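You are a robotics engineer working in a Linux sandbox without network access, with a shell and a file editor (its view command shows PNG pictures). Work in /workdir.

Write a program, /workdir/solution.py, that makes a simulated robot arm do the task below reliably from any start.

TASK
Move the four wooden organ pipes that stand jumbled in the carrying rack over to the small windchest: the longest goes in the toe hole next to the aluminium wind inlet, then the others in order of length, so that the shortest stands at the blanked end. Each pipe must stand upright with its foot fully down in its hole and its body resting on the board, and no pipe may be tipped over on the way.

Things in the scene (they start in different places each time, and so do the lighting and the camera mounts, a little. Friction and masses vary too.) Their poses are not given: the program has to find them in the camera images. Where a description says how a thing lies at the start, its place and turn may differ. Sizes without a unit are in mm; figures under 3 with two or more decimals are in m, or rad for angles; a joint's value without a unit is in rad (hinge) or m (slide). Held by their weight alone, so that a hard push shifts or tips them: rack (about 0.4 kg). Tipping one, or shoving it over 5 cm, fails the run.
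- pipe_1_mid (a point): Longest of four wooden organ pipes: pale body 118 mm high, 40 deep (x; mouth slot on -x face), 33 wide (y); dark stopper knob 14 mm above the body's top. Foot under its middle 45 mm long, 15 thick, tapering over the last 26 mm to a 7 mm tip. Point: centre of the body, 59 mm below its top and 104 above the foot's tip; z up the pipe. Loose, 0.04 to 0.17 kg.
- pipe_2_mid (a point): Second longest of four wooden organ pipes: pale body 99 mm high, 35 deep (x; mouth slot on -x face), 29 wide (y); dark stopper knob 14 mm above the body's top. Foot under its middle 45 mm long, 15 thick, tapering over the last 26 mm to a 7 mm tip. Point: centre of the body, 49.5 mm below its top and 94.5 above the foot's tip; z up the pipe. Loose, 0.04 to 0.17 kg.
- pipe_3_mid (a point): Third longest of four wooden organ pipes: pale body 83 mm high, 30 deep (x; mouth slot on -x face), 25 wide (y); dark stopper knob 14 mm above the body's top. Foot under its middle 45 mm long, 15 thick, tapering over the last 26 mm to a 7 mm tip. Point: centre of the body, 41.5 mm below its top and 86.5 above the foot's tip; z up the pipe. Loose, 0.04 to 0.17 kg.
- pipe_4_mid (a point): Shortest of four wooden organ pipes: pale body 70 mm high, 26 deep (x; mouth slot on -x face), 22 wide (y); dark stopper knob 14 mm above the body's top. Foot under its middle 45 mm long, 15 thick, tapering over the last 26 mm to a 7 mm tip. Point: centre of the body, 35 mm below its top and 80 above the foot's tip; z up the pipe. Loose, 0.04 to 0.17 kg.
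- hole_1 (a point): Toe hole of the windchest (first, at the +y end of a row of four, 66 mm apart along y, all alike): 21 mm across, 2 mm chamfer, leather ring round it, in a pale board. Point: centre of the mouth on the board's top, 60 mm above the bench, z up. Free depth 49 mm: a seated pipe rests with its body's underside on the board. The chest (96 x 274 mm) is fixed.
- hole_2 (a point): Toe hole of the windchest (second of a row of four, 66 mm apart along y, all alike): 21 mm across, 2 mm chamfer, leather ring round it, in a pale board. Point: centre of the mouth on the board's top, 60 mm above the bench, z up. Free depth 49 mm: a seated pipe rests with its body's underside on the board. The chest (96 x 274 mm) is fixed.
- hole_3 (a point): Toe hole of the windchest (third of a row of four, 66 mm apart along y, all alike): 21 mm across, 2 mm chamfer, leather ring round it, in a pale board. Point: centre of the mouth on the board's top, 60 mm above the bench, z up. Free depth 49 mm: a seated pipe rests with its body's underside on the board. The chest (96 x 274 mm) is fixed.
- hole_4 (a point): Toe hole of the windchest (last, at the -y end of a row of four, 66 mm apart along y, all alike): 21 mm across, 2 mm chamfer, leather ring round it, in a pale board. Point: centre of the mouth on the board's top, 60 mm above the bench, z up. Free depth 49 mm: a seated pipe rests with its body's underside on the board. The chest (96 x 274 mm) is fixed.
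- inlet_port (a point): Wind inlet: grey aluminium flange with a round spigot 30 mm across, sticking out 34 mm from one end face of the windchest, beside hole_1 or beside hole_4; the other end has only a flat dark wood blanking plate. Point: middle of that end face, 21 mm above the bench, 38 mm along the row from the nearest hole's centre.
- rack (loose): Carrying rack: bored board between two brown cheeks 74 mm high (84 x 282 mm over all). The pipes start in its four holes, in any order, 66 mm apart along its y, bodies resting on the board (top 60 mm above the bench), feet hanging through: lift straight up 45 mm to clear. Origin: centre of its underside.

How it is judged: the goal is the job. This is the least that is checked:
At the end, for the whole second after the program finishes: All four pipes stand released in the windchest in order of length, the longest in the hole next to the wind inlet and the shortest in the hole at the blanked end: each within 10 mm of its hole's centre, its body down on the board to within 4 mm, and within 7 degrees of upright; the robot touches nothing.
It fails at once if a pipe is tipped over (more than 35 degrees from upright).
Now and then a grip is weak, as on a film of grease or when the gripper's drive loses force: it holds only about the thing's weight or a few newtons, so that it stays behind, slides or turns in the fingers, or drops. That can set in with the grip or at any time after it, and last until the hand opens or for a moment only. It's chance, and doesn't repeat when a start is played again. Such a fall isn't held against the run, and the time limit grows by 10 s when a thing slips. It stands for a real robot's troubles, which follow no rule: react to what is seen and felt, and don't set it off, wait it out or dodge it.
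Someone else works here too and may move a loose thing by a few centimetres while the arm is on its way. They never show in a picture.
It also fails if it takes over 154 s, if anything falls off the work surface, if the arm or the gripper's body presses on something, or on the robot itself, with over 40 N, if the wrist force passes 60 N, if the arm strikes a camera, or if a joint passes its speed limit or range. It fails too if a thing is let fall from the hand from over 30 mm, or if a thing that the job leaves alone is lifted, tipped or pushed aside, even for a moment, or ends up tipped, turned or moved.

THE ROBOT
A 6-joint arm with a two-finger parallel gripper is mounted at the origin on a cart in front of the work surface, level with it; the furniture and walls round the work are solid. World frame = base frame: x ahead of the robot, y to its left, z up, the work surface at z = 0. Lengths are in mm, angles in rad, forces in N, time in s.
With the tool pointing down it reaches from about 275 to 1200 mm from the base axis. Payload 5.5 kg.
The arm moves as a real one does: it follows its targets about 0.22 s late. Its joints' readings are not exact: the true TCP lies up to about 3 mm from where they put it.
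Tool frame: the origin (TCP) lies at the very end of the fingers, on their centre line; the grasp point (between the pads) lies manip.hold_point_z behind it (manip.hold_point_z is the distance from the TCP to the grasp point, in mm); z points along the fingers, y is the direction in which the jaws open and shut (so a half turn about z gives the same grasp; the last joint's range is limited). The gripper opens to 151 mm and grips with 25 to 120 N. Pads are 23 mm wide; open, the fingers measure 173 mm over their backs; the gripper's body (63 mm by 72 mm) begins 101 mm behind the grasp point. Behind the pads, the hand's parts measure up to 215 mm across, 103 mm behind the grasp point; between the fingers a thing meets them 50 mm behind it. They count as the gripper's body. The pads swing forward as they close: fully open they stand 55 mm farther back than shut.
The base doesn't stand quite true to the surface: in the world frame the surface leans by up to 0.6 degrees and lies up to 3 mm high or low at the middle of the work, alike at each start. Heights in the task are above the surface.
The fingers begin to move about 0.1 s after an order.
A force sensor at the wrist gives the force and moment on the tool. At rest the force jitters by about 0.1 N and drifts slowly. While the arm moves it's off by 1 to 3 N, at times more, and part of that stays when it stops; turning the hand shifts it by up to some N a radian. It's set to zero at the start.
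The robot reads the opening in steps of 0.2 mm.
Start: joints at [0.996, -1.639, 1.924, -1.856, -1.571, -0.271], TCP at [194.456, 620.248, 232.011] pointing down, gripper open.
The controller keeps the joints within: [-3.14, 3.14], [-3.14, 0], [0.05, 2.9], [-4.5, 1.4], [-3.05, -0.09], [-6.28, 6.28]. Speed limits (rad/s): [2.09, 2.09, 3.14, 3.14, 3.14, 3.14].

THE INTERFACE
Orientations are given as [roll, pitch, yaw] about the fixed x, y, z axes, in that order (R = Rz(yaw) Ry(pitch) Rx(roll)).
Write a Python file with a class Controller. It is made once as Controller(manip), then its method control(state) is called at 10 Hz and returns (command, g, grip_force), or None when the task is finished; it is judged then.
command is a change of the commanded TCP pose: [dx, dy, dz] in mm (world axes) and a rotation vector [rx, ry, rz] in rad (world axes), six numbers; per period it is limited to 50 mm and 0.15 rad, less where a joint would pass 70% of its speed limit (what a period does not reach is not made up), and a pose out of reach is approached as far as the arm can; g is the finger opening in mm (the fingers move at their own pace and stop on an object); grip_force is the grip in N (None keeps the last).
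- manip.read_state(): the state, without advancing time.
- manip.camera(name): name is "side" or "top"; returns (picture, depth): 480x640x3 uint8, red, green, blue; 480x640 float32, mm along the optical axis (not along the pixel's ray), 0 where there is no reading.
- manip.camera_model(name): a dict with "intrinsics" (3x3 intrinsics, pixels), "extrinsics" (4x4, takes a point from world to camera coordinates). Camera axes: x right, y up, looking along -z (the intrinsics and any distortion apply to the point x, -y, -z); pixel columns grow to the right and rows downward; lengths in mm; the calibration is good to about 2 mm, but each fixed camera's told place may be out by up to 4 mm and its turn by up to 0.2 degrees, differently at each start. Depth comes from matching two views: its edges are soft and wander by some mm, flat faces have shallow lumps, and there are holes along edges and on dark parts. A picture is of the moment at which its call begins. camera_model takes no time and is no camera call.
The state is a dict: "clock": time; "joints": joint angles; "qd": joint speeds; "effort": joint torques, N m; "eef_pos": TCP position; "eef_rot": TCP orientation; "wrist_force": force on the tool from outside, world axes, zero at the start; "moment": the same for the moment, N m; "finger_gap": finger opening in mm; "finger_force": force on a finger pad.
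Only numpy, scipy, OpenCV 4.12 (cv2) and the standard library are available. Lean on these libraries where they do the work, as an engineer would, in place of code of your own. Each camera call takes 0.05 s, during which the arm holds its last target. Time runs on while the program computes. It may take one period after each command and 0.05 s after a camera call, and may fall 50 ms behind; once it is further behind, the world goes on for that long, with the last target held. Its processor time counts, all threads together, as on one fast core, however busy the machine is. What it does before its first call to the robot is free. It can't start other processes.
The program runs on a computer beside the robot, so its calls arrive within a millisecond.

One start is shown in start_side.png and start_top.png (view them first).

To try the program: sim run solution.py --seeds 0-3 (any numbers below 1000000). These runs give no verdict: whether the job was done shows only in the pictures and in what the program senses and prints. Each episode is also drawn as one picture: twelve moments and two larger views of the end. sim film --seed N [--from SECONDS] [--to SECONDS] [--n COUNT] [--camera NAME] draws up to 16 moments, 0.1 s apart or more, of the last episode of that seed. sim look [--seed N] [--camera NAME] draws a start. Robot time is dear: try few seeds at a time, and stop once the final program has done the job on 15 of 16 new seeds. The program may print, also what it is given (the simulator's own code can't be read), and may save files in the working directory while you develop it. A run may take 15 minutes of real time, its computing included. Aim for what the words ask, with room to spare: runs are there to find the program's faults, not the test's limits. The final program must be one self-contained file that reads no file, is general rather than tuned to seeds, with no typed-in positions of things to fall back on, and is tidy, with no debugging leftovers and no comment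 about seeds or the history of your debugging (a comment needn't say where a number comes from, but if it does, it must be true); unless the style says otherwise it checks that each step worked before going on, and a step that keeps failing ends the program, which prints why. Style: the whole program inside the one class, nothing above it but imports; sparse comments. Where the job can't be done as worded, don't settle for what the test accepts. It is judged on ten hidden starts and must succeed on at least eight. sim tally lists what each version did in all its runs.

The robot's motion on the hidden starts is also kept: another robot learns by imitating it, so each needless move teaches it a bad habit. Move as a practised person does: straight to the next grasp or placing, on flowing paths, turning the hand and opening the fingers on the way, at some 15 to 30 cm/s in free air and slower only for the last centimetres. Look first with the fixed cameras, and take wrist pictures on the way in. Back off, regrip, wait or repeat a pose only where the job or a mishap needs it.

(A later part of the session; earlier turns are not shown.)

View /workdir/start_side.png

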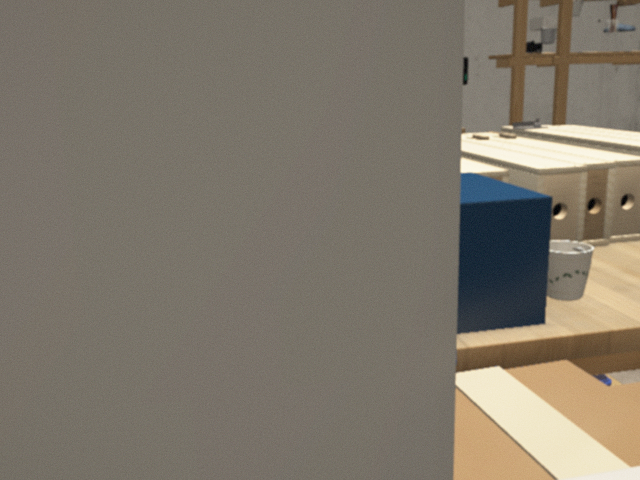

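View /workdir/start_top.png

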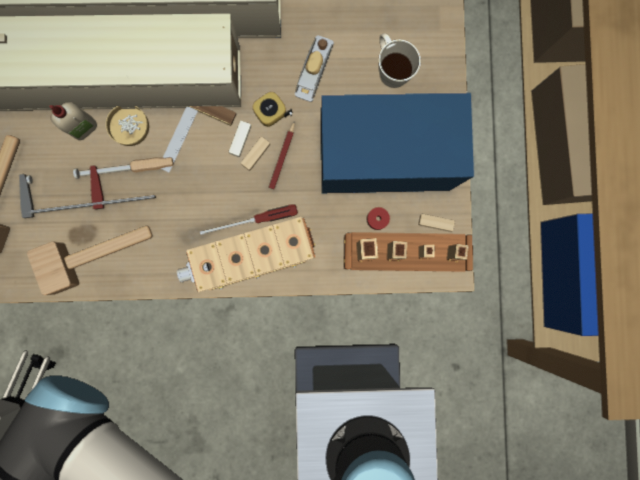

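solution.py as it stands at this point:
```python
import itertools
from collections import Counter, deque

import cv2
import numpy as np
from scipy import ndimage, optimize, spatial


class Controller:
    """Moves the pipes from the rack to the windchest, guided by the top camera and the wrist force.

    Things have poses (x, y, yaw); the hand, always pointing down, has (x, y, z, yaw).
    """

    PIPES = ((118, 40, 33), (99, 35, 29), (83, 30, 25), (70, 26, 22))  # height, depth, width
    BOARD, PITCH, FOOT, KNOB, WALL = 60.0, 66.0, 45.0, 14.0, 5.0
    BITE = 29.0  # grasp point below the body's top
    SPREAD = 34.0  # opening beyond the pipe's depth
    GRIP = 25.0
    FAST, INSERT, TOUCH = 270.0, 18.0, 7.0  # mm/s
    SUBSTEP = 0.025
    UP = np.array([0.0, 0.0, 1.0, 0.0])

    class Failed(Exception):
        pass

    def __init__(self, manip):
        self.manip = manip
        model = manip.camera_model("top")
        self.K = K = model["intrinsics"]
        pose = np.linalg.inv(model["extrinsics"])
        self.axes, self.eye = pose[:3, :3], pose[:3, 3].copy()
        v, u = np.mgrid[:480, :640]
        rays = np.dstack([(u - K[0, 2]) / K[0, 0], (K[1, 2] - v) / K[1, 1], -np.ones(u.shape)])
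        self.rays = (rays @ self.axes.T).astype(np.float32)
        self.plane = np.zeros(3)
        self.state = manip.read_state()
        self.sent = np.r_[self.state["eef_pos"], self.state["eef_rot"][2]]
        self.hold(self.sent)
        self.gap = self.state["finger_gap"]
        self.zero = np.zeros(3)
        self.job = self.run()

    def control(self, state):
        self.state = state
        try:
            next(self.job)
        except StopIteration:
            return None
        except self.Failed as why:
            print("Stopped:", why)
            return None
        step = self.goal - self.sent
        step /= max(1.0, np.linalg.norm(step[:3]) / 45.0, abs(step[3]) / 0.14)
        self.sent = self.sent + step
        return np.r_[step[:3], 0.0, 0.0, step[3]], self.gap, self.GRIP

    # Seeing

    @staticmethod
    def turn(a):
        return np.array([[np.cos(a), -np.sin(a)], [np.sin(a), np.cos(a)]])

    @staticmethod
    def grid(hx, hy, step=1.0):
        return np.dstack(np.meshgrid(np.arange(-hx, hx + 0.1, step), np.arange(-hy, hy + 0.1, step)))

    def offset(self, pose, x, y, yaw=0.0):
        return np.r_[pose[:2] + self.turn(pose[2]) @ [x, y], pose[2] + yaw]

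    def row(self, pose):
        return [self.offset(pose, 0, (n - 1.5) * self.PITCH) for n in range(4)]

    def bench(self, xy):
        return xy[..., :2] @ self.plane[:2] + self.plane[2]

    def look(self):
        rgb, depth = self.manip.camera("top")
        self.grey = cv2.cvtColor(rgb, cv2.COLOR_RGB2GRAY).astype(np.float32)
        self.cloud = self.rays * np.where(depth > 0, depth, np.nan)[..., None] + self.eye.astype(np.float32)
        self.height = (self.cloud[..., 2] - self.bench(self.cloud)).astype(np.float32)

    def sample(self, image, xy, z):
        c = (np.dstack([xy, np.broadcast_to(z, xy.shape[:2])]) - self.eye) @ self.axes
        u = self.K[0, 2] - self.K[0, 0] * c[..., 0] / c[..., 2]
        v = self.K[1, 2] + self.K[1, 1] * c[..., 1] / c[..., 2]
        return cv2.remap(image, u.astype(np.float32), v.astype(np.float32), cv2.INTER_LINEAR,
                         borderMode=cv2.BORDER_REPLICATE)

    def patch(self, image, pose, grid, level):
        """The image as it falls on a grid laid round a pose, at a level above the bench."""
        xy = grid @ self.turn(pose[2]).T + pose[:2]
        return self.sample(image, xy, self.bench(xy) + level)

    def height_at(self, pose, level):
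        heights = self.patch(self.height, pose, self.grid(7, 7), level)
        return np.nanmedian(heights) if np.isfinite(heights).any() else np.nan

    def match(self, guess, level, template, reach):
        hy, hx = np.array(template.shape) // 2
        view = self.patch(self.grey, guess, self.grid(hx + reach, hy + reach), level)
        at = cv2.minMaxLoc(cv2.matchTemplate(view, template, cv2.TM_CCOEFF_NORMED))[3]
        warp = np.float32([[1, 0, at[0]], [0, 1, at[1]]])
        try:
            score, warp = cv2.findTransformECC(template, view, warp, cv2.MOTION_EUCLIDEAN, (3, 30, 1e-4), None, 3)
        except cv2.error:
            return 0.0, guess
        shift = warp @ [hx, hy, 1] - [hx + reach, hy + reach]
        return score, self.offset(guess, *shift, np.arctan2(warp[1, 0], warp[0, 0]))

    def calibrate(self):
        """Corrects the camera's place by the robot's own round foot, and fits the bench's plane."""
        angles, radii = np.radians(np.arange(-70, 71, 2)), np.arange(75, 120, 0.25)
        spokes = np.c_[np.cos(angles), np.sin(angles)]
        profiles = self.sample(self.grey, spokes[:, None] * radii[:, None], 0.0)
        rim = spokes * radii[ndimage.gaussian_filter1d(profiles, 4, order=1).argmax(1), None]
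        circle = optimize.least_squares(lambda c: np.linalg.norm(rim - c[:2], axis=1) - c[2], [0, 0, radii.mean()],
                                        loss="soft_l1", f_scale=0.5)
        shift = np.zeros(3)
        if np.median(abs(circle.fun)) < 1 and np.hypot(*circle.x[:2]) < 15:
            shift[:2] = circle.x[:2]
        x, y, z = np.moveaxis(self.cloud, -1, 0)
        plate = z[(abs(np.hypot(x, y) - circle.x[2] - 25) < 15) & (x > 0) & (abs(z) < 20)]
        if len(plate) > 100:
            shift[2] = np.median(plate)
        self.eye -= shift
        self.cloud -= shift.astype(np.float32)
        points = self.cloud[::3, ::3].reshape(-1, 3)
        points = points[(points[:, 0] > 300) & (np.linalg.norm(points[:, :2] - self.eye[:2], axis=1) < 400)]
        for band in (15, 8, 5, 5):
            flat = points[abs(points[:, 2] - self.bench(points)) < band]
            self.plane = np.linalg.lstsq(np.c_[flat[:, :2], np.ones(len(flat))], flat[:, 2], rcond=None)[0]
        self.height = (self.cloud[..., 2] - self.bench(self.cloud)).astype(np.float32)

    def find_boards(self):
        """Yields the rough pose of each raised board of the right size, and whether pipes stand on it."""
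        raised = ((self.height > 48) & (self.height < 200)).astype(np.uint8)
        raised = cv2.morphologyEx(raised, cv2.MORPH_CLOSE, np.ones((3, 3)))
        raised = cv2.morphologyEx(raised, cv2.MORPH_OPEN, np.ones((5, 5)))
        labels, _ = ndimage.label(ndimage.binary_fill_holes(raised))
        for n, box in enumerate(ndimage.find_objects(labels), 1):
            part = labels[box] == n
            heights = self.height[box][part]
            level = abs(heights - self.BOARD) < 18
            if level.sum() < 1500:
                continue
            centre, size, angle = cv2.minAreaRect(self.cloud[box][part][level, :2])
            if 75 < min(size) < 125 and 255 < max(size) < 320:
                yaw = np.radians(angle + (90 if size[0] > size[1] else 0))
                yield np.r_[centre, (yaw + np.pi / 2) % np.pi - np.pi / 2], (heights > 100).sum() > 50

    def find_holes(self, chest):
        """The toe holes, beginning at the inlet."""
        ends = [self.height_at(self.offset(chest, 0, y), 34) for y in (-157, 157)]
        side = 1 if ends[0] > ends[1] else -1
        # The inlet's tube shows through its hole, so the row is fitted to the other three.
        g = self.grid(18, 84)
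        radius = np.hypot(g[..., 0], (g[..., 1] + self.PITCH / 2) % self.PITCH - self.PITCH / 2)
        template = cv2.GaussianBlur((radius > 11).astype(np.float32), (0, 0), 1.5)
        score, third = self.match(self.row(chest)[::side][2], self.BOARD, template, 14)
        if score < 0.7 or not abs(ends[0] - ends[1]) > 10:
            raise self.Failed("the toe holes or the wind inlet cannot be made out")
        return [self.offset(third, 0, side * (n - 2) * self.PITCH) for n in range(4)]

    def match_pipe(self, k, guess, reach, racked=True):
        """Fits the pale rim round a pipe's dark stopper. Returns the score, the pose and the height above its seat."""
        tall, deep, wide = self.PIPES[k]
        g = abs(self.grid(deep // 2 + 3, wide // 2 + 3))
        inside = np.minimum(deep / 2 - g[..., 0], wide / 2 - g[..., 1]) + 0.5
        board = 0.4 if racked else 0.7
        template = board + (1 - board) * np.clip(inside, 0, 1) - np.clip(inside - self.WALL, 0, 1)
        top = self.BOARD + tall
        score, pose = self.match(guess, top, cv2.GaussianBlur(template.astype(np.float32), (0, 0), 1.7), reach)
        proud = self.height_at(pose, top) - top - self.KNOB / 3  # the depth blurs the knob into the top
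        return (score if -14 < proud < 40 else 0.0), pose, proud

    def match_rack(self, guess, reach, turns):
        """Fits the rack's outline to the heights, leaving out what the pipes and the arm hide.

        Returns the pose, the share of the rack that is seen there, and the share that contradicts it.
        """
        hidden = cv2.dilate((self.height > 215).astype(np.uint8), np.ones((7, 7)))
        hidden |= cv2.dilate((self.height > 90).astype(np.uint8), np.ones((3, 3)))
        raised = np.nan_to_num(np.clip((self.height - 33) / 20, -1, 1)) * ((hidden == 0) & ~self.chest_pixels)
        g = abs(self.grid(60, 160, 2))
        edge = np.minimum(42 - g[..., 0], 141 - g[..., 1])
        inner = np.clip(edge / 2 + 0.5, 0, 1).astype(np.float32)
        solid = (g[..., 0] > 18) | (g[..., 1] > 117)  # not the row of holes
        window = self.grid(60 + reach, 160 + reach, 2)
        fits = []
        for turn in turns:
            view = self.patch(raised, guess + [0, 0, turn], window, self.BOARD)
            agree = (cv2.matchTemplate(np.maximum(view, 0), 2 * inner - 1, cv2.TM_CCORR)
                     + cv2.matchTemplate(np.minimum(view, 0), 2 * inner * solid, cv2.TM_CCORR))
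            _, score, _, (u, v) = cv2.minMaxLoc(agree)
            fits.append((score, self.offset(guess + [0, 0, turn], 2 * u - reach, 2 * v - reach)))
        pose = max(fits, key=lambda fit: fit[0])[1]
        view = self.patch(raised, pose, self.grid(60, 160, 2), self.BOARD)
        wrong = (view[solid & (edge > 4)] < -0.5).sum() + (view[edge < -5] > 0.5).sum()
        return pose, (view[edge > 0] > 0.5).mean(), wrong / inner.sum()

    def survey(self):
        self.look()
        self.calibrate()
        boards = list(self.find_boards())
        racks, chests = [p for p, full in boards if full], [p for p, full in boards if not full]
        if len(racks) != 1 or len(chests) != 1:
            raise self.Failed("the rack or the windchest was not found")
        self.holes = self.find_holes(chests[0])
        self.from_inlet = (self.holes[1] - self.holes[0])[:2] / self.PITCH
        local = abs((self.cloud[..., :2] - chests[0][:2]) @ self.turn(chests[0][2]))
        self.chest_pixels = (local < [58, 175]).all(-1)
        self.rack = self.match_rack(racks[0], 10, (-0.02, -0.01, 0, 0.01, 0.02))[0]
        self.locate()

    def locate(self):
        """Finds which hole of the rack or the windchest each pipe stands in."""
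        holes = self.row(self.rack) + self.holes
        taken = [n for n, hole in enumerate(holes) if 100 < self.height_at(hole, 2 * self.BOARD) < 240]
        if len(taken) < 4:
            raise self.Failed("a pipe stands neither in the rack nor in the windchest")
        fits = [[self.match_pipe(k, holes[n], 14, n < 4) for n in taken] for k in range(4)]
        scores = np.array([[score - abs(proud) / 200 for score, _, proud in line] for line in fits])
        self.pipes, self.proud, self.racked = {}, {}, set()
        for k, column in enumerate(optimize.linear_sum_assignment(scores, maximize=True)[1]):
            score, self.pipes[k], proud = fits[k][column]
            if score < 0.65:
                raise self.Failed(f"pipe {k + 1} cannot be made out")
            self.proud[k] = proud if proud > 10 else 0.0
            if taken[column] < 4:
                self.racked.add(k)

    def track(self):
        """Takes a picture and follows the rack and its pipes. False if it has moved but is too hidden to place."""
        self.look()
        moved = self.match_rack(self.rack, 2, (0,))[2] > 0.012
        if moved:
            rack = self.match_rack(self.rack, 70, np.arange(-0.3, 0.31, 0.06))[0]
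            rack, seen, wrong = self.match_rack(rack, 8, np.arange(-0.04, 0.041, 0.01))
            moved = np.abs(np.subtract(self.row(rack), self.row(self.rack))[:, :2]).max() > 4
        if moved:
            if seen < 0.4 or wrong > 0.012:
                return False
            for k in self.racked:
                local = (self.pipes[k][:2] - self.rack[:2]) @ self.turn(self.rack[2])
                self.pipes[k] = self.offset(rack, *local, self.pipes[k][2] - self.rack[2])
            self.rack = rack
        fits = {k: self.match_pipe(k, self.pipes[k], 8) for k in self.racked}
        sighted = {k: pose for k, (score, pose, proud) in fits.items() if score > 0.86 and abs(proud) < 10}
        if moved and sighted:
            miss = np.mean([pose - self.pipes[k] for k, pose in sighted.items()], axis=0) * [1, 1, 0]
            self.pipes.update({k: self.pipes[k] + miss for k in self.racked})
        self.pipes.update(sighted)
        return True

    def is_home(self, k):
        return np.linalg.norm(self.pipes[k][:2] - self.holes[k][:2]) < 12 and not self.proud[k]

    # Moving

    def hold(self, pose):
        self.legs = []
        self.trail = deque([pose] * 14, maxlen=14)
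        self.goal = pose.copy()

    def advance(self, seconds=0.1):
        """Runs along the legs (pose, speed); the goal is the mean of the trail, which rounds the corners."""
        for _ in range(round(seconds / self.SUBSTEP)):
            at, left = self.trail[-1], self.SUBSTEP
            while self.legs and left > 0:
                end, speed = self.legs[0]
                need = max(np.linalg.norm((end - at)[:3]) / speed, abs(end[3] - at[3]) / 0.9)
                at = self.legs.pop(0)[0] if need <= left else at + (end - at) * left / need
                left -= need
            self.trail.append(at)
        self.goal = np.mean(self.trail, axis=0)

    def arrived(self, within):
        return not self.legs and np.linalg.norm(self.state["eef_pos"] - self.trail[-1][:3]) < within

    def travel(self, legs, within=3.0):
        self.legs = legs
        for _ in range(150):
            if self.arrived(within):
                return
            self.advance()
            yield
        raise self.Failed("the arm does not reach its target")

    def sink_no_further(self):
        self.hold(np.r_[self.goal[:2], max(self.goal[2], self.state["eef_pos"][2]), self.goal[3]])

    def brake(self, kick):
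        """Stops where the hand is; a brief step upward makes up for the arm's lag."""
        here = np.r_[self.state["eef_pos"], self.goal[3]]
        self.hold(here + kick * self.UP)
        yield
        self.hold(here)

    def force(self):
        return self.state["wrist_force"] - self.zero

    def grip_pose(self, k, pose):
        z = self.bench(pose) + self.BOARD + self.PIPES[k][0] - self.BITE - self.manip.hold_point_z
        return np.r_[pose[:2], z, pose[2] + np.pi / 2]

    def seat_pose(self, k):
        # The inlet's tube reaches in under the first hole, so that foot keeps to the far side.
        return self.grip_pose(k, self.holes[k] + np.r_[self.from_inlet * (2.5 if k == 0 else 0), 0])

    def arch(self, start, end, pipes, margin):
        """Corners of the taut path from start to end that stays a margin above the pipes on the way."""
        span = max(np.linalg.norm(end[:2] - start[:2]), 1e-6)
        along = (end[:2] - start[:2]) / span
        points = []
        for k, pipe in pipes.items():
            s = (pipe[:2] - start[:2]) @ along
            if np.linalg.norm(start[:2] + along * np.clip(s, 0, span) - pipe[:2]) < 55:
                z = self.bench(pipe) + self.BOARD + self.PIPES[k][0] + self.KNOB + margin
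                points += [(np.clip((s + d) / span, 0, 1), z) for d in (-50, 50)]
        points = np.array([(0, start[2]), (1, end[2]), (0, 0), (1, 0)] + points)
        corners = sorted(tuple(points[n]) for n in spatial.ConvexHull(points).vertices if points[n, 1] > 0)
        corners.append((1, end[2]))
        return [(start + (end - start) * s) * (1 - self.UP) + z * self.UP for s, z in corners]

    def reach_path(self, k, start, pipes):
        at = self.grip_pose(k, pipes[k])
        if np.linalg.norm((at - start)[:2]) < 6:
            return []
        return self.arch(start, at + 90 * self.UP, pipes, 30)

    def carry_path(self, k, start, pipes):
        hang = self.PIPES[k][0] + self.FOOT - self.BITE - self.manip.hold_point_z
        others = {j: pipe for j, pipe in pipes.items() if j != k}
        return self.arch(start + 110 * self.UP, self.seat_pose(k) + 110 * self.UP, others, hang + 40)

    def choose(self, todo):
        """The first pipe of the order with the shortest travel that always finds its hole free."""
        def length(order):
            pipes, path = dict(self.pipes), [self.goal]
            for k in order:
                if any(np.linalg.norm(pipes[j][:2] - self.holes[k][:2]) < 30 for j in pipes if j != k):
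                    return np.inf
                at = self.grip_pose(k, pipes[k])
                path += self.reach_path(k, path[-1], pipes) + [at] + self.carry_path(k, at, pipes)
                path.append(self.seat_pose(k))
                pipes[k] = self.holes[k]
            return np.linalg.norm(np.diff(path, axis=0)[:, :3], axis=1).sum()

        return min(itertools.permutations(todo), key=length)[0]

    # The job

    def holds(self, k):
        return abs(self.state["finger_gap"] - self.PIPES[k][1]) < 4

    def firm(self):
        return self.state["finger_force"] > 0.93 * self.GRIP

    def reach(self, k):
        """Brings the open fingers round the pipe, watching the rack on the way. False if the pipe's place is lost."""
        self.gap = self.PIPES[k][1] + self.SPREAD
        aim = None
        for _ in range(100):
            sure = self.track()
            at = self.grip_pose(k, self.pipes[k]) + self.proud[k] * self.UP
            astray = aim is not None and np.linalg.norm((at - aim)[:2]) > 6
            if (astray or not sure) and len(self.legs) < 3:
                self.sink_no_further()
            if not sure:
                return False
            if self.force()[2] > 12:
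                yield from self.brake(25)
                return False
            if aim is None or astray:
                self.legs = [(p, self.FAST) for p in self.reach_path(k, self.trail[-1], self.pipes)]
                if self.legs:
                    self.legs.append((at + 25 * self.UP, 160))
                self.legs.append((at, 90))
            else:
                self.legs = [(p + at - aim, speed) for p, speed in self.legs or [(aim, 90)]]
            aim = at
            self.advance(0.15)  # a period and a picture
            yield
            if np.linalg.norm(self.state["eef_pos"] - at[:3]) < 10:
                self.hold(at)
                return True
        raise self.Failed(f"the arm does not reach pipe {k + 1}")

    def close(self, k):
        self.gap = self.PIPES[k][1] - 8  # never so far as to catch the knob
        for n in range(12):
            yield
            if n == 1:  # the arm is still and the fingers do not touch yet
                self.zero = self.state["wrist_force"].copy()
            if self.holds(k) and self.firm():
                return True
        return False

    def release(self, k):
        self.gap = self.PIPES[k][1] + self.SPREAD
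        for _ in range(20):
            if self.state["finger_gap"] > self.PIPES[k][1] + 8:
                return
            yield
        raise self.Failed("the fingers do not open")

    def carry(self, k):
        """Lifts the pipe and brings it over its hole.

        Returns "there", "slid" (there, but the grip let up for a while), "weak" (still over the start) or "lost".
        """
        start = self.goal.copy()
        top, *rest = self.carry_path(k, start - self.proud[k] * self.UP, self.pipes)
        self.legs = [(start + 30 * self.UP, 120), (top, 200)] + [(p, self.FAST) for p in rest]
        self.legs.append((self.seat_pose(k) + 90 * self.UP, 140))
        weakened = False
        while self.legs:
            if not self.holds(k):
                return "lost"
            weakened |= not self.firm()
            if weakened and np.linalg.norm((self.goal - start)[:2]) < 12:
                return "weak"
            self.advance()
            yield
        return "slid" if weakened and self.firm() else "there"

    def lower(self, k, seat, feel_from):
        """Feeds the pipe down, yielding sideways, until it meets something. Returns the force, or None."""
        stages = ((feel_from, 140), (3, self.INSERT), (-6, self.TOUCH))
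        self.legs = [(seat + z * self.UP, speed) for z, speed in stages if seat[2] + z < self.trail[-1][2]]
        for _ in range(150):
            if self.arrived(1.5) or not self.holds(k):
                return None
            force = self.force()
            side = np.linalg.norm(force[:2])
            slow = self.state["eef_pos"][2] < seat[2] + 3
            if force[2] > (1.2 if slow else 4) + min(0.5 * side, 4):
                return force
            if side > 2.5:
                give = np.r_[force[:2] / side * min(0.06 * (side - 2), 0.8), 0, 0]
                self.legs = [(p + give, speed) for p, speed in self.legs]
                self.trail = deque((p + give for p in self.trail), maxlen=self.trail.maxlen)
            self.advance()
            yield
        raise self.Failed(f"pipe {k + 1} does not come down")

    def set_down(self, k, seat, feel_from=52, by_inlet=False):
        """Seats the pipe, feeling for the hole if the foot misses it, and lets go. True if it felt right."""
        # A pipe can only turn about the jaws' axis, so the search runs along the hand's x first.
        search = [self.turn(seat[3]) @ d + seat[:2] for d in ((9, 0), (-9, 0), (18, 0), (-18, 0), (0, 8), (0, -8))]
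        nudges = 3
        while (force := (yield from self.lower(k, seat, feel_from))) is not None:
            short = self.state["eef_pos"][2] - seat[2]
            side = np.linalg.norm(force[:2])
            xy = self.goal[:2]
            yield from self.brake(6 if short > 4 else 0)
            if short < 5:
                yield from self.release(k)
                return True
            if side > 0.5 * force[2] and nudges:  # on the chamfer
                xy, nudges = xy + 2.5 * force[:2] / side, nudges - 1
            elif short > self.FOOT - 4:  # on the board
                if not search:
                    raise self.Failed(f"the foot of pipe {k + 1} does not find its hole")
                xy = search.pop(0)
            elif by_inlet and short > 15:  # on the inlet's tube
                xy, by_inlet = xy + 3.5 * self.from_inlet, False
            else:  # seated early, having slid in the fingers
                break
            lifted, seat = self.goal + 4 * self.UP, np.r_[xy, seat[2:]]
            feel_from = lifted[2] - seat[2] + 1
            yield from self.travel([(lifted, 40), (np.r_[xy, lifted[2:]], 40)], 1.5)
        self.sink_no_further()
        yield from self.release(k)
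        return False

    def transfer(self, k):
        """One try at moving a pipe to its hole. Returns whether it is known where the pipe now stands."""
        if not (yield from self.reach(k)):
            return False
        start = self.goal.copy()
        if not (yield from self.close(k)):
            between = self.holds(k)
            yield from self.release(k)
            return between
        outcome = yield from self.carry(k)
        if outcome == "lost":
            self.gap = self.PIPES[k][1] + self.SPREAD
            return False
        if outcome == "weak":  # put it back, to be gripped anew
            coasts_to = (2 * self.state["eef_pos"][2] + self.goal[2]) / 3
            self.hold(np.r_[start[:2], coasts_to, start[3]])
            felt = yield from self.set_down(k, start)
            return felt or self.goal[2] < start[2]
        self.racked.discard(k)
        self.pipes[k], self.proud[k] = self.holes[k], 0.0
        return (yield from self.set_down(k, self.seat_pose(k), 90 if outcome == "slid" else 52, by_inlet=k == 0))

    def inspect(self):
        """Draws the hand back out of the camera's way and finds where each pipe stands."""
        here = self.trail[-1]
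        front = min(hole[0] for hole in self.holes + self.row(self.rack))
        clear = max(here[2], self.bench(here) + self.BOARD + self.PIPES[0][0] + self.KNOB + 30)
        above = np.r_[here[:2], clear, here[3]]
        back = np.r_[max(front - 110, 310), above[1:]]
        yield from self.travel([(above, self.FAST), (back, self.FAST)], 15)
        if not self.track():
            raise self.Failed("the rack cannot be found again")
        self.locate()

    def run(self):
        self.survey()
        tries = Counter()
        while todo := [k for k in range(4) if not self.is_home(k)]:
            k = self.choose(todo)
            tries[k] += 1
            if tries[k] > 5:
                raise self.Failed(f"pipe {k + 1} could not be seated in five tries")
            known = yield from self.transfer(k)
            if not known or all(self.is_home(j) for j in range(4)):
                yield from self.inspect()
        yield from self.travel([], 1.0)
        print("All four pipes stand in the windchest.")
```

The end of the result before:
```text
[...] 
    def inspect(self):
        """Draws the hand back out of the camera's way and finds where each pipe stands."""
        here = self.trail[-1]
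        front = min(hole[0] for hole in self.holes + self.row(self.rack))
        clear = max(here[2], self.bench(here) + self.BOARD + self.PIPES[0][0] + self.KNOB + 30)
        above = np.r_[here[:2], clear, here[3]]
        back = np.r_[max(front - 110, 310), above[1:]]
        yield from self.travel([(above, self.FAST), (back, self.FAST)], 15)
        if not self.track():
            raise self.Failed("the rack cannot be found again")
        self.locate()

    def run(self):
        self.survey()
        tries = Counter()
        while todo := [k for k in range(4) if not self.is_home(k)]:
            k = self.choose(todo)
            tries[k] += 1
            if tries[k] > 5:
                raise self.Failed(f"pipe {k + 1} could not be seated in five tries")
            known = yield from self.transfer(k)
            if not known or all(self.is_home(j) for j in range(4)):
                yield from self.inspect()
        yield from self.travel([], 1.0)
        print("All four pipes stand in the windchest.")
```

```bash
cd /workdir; rm runs/*; python3 mkdev.py surv.py; sim run dev.py --seeds 100-139 | grep -E "Stop|Trace|Error"; cat > t5.py <<'E'
import glob,numpy as np,cv2,solution,tt
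out=[]
for f in sorted(glob.glob('runs/*l')):
    if not f.endswith('pkll'): continue
    F,m,c=tt.load(f[:-1]);rgb=F[0][1].astype('f4')
    ch=[p for p,full in c.find_boards() if not full][0]
    ends=[c.offset(ch,0,y) for y in(-157,157)]
    if np.linalg.norm(ends[0][:2]-c.holes[0][:2])>100: ends=ends[::-1]
    print([round(float(c.height_at(e,34))) if np.isfinite(c.height_at(e,34)) else None for e in ends],[int(np.median(c.patch(rgb[...,2].copy(),e,c.grid(7,7),34))) for e in ends],ends[0].round(), c.match_rack(c.rack,2,(0,))[2].round(3))
    a=np.arctan2(*c.from_inlet[::-1])
    out.append(c.patch(rgb,np.r_[ch[:2],a],c.grid(195,55),50)[...,::-1].astype('u1'))
cv2.imwrite('m.png',np.vstack([np.hstack(out[k:k+4]) for k in range(0,len(out)-3,4)]))
E
python3 t5.py
```

View /workdir/m.png

```text
[33, 1] [194, 119] [ 459. -255.   -0.] 0.0
[33, -789] [196, 120] [440.  52.   0.] 0.0
[31, -2] [194, 123] [ 424. -252.   -0.] 0.0
[35, 1] [204, 117] [476. 133.   0.] 0.0
[35, -2] [196, 123] [503. 432.  -0.] 0.0
[30, 0] [195, 116] [430. 463.   0.] 0.0
[34, -4] [199, 123] [ 445. -267.   -0.] 0.0
[34, -3] [193, 121] [454. 157.   0.] 0.0
[32, 1] [200, 115] [461. 114.  -0.] 0.0
[33, -2] [195, 105] [484. 422.   0.] 0.0
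[34, -4] [170, 98] [432. 104.   0.] 0.0
[35, 2] [170, 100] [475.  77.  -0.] 0.0
[36, 2] [187, 107] [435. 134.  -0.] 0.0
[31, 2] [190, 117] [ 467. -270.    0.] 0.0
[31, 1] [174, 112] [470. 447.  -0.] 0.0
[33, 0] [183, 107] [ 458. -256.   -0.] 0.0
[33, 2] [179, 123] [456. 439.  -0.] 0.0
[35, -3] [189, 117] [ 512. -172.    0.] 0.0
[31, 2] [195, 117] [490. 138.   0.] 0.0
[35, 1] [198, 111] [457. 113.  -0.] 0.0
[33, -3] [210, 118] [429. 138.  -0.] 0.0
[35, -2] [200, 111] [445. 144.  -0.] 0.0
[36, 2] [214, 118] [511. 157.  -0.] 0.0
[31, -2] [196, 119] [ 444. -267.   -0.] 0.0
[31, 1] [220, 122] [ 474. -248.    0.] 0.0
[35, 2] [202, 122] [495. 138.   0.] 0.0
[35, 0] [175, 109] [472. 410.   0.] 0.0
[33, -2] [186, 111] [542. 105.   0.] 0.001
[31, 0] [220, 124] [ 495. -253.    0.] 0.0
[30, 3] [176, 111] [ 461. -268.    0.] 0.0
[31, -2] [162, 102] [ 445. -263.   -0.] 0.0
[32, 0] [182, 112] [445. 172.   0.] 0.0
[28, 1] [169, 108] [ 487. -244.    0.] 0.0
[33, 0] [185, 123] [514. 141.   0.] 0.0
[33, -1] [186, 104] [485. 150.  -0.] 0.0
[31, -1] [218, 127] [445. 144.   0.] 0.0
[31, 0] [187, 99] [571. 432.  -0.] 0.0
[33, 1] [199, 122] [459. 466.  -0.] 0.0
[32, 0] [190, 115] [477. 107.  -0.] 0.0
[35, 2] [220, 127] [543. 420.  -0.] 0.0
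```

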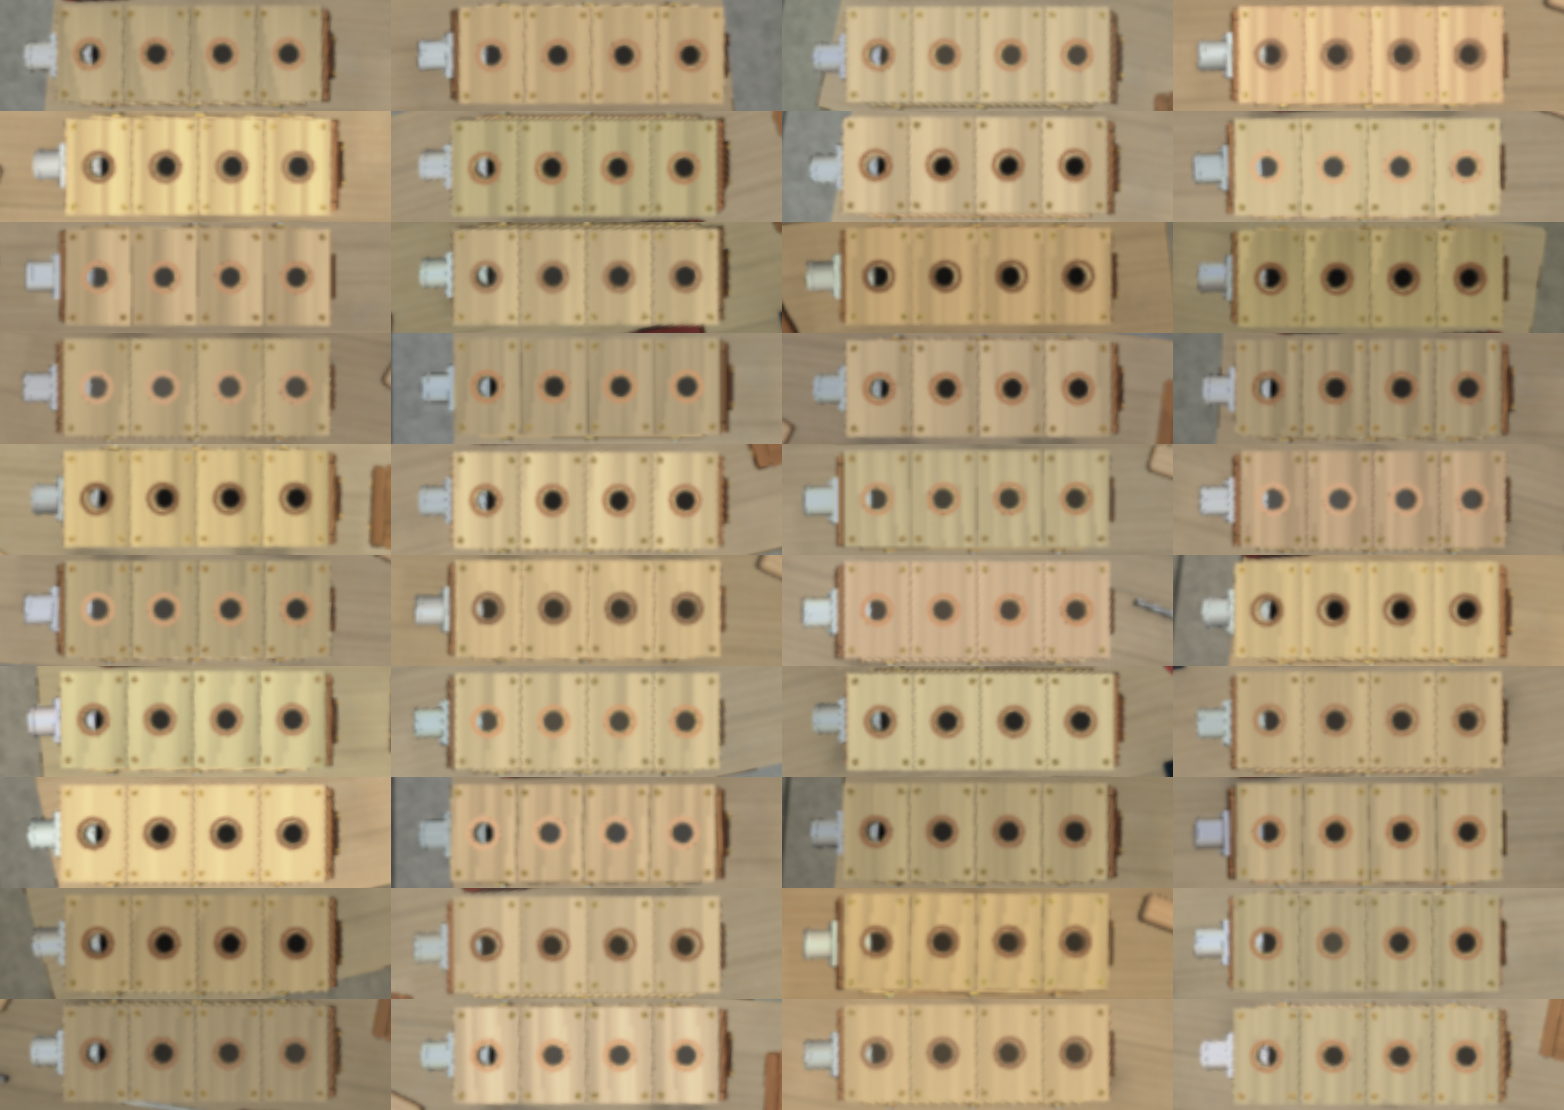

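```bash
cd /workdir; python3 - <<'E'
s=open('solution.py').read()
s=s.replace("ends = [self.height_at(self.offset(chest, 0, y), 34) for y in (-157, 157)]","ends = np.nan_to_num([self.height_at(self.offset(chest, 0, y), 34) for y in (-157, 157)])").replace("not abs(ends[0] - ends[1]) > 10","abs(ends[0] - ends[1]) < 10").replace("the arm is still and","the arm has all but stopped and")
open('solution.py','w').write(s)
E
rm -rf runs/*; sim run solution.py --seeds 300-307 | grep -v "printed"
```

```text
seed 300: ran (41.09 s, 0.09 s of it while the program computed)
  peaks (forces smoothed over 0.04 s; joint_speed as a share of its limit): {'wrist_N': 16.07, 'joint_speed': 0.41}
    All four pipes stand in the windchest.
seed 301: ran (40.68 s, 0.08 s of it while the program computed)
  peaks (forces smoothed over 0.04 s; joint_speed as a share of its limit): {'wrist_N': 19.01, 'joint_speed': 0.3}
    All four pipes stand in the windchest.
seed 302: ran (39.73 s, 0.07 s of it while the program computed)
  peaks (forces smoothed over 0.04 s; joint_speed as a share of its limit): {'wrist_N': 16.96, 'joint_speed': 0.3}
    All four pipes stand in the windchest.
seed 303: ran (44.94 s, 0.09 s of it while the program computed)
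  peaks (forces smoothed over 0.04 s; joint_speed as a share of its limit): {'wrist_N': 17.52, 'joint_speed': 0.46}
    All four pipes stand in the windchest.
seed 304: ran (45.51 s, 0.06 s of it while the program computed)
  peaks (forces smoothed over 0.04 s; joint_speed as a share of its limit): {'wrist_N': 16.85, 'joint_speed': 0.37}
    All four pipes stand in the windchest.
seed 305: ran (41.12 s, 0.07 s of it while the program computed)
  peaks (forces smoothed over 0.04 s; joint_speed as a share of its limit): {'wrist_N': 19.14, 'joint_speed': 0.31}
    All four pipes stand in the windchest.
seed 306: ran (43.38 s, 0.08 s of it while the program computed)
  peaks (forces smoothed over 0.04 s; joint_speed as a share of its limit): {'wrist_N': 22.35, 'joint_speed': 0.32}
    All four pipes stand in the windchest.
seed 307: ran (44.69 s, 0.09 s of it while the program computed)
  peaks (forces smoothed over 0.04 s; joint_speed as a share of its limit): {'wrist_N': 21.31, 'joint_speed': 0.37}
    All four pipes stand in the windchest.
seed 300 drawn, picture: /workdir/pics/film_118_300.png
seed 301 drawn, picture: /workdir/pics/film_118_301.png
seed 302 drawn, picture: /workdir/pics/film_118_302.png
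seed 303 drawn, picture: /workdir/pics/film_118_303.png
seed 304 drawn, picture: /workdir/pics/film_118_304.png
seed 305 drawn, picture: /workdir/pics/film_118_305.png
seed 306 drawn, picture: /workdir/pics/film_118_306.png
seed 307 drawn, picture: /workdir/pics/film_118_307.png
8 run
```

```bash
cd /workdir; sim run solution.py --seeds 308-315 | grep -vE "printed|drawn"; python3 - <<'E'
import cv2,glob,numpy as np
o=[]
for s in range(300,316):
    im=cv2.imread(glob.glob(f'pics/film_*_{s}.png')[0])[675+150:675+310,110:490]
    im=cv2.resize(im,None,fx=1.4,fy=1.4,interpolation=cv2.INTER_CUBIC);cv2.putText(im,str(s),(5,20),0,.7,(0,0,255),2);o.append(im)
o+=[o[0]*0]*2
cv2.imwrite('m.png',np.vstack([np.hstack(o[k:k+3]) for k in range(0,18,3)]))
E
```

View /workdir/m.png

```text
seed 308: ran (44.33 s, 0.08 s of it while the program computed)
  peaks (forces smoothed over 0.04 s; joint_speed as a share of its limit): {'wrist_N': 23.57, 'joint_speed': 0.31}
    All four pipes stand in the windchest.
seed 309: ran (47.28 s, 0.08 s of it while the program computed)
  peaks (forces smoothed over 0.04 s; joint_speed as a share of its limit): {'wrist_N': 21.76, 'joint_speed': 0.36}
    All four pipes stand in the windchest.
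seed 310: ran (40.38 s, 0.08 s of it while the program computed)
  peaks (forces smoothed over 0.04 s; joint_speed as a share of its limit): {'wrist_N': 22.02, 'joint_speed': 0.34}
    All four pipes stand in the windchest.
seed 311: ran (43.03 s, 0.08 s of it while the program computed)
  peaks (forces smoothed over 0.04 s; joint_speed as a share of its limit): {'wrist_N': 17.08, 'joint_speed': 0.32}
    All four pipes stand in the windchest.
seed 312: ran (43.68 s, 0.07 s of it while the program computed)
  peaks (forces smoothed over 0.04 s; joint_speed as a share of its limit): {'wrist_N': 18.65, 'joint_speed': 0.35}
    All four pipes stand in the windchest.
seed 313: ran (42.83 s, 0.07 s of it while the program computed)
  peaks (forces smoothed over 0.04 s; joint_speed as a share of its limit): {'wrist_N': 17.27, 'joint_speed': 0.38}
    All four pipes stand in the windchest.
seed 314: ran (39.22 s, 0.07 s of it while the program computed)
  peaks (forces smoothed over 0.04 s; joint_speed as a share of its limit): {'wrist_N': 18.82, 'joint_speed': 0.36}
    All four pipes stand in the windchest.
seed 315: ran (45.73 s, 0.08 s of it while the program computed)
  peaks (forces smoothed over 0.04 s; joint_speed as a share of its limit): {'wrist_N': 17.03, 'joint_speed': 0.3}
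    All four pipes stand in the windchest.
8 run
```

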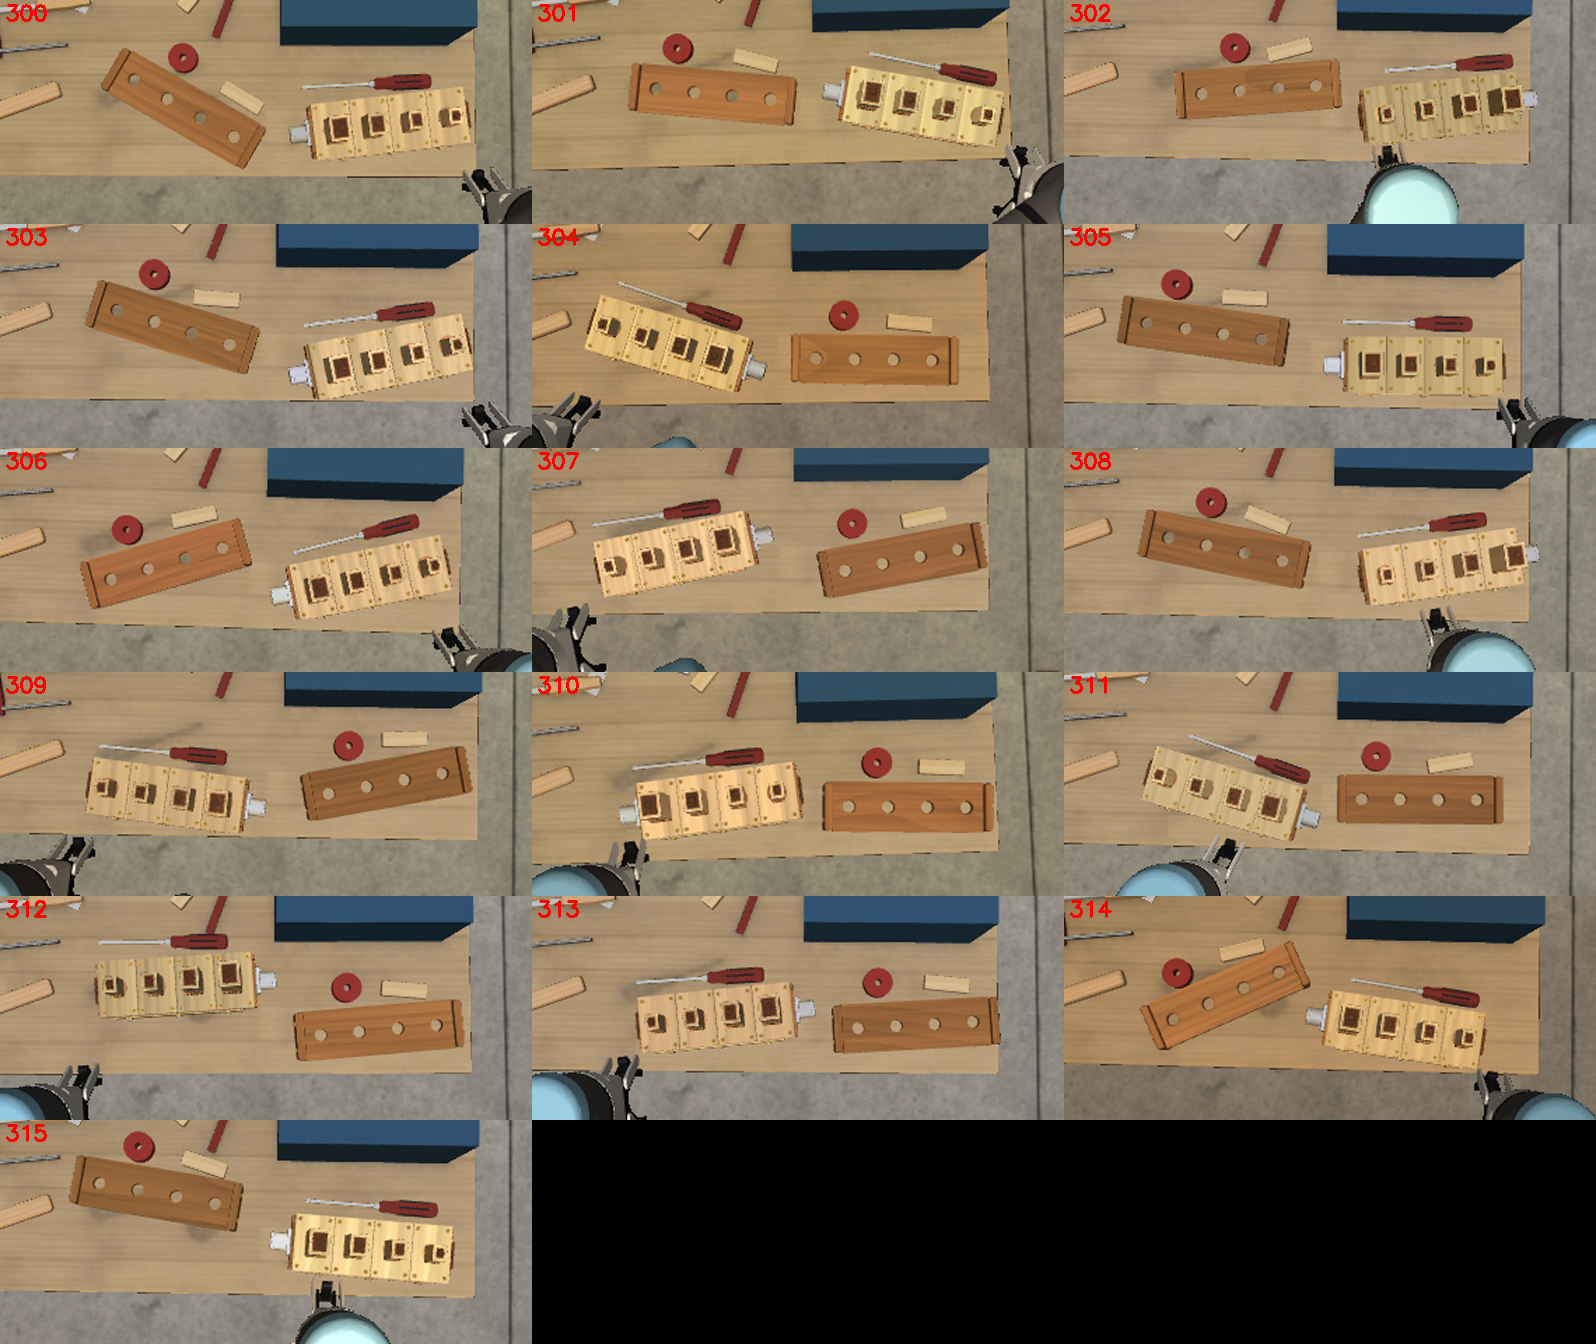

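```bash
cd /workdir; sim film --seed 300 --camera top --n 6; sim tally | tail -30; rm -rf runs data dev.py exp.py inj*.py surv.py dump.py v*.py t[2-5].py tt.py tr.py ff.py fr.py fit.py per.py mkdev.py m.png __pycache__; grep -n "print(" solution.py; ls; cp $(ls -t pics/part_*_300.png | head -1) pics/last.png
```

View /workdir/pics/last.png

```text
picture: /workdir/pics/part_3_300.png
version 1, dump.py: 12 runs, on seeds 0-11; peak wrist force 0 N, highest fall 0 mm, largest shift of a thing to be left alone 0 mm
version 2, dev.py: 1 runs, on seeds 0; peak wrist force 28 N, highest fall 0 mm, largest shift of a thing to be left alone 0 mm
version 3, dev.py: 4 runs, on seeds 1-4; peak wrist force 62 N, highest fall 0 mm, largest shift of a thing to be left alone 0 mm
version 4, dev.py: 3 runs, on seeds 2,5-6; peak wrist force 50 N, highest fall 0 mm, largest shift of a thing to be left alone 0 mm
version 5, dev.py: 4 runs, on seeds 4-5,7-8; peak wrist force 26 N, highest fall 0 mm, largest shift of a thing to be left alone 0 mm
version 6, dev.py: 2 runs, on seeds 4-5; peak wrist force 29 N, highest fall 0 mm, largest shift of a thing to be left alone 0 mm
version 7, dev.py: 2 runs, on seeds 9-10; peak wrist force 39 N, highest fall 0 mm, largest shift of a thing to be left alone 0 mm
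version 8, dev.py: 32 runs, on seeds 100-131; peak wrist force 0 N, highest fall 0 mm, largest shift of a thing to be left alone 0 mm
version 9, dev.py: 8 runs, on seeds 200-207; peak wrist force 28 N, highest fall 0 mm, largest shift of a thing to be left alone 0 mm
version 10, dev.py: 2 runs, on seeds 9,11; peak wrist force 25 N, highest fall 0 mm, largest shift of a thing to be left alone 0 mm
version 11, dev.py: 40 runs, on seeds 100-139; peak wrist force 0 N, highest fall 0 mm, largest shift of a thing to be left alone 0 mm
version 12, solution.py as it stands: 16 runs, on seeds 300-315; peak wrist force 24 N, highest fall 0 mm, largest shift of a thing to be left alone 1 mm
51:            print("Stopped:", why)
524:        print("All four pipes stand in the windchest.")
pics
solution.py
start_side.png
start_top.png
```

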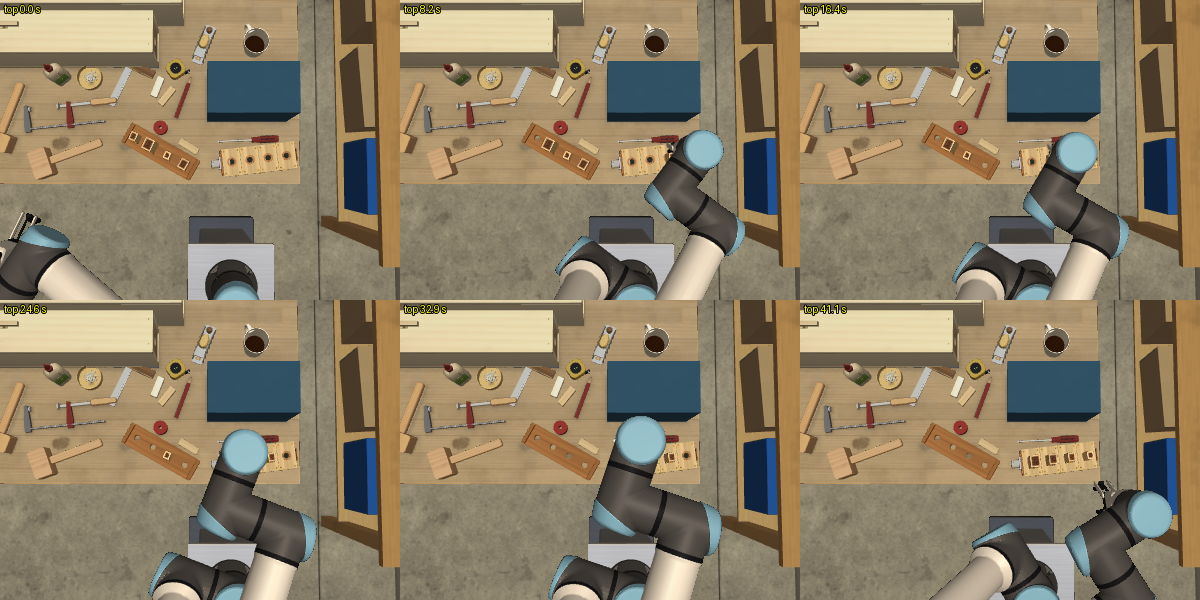

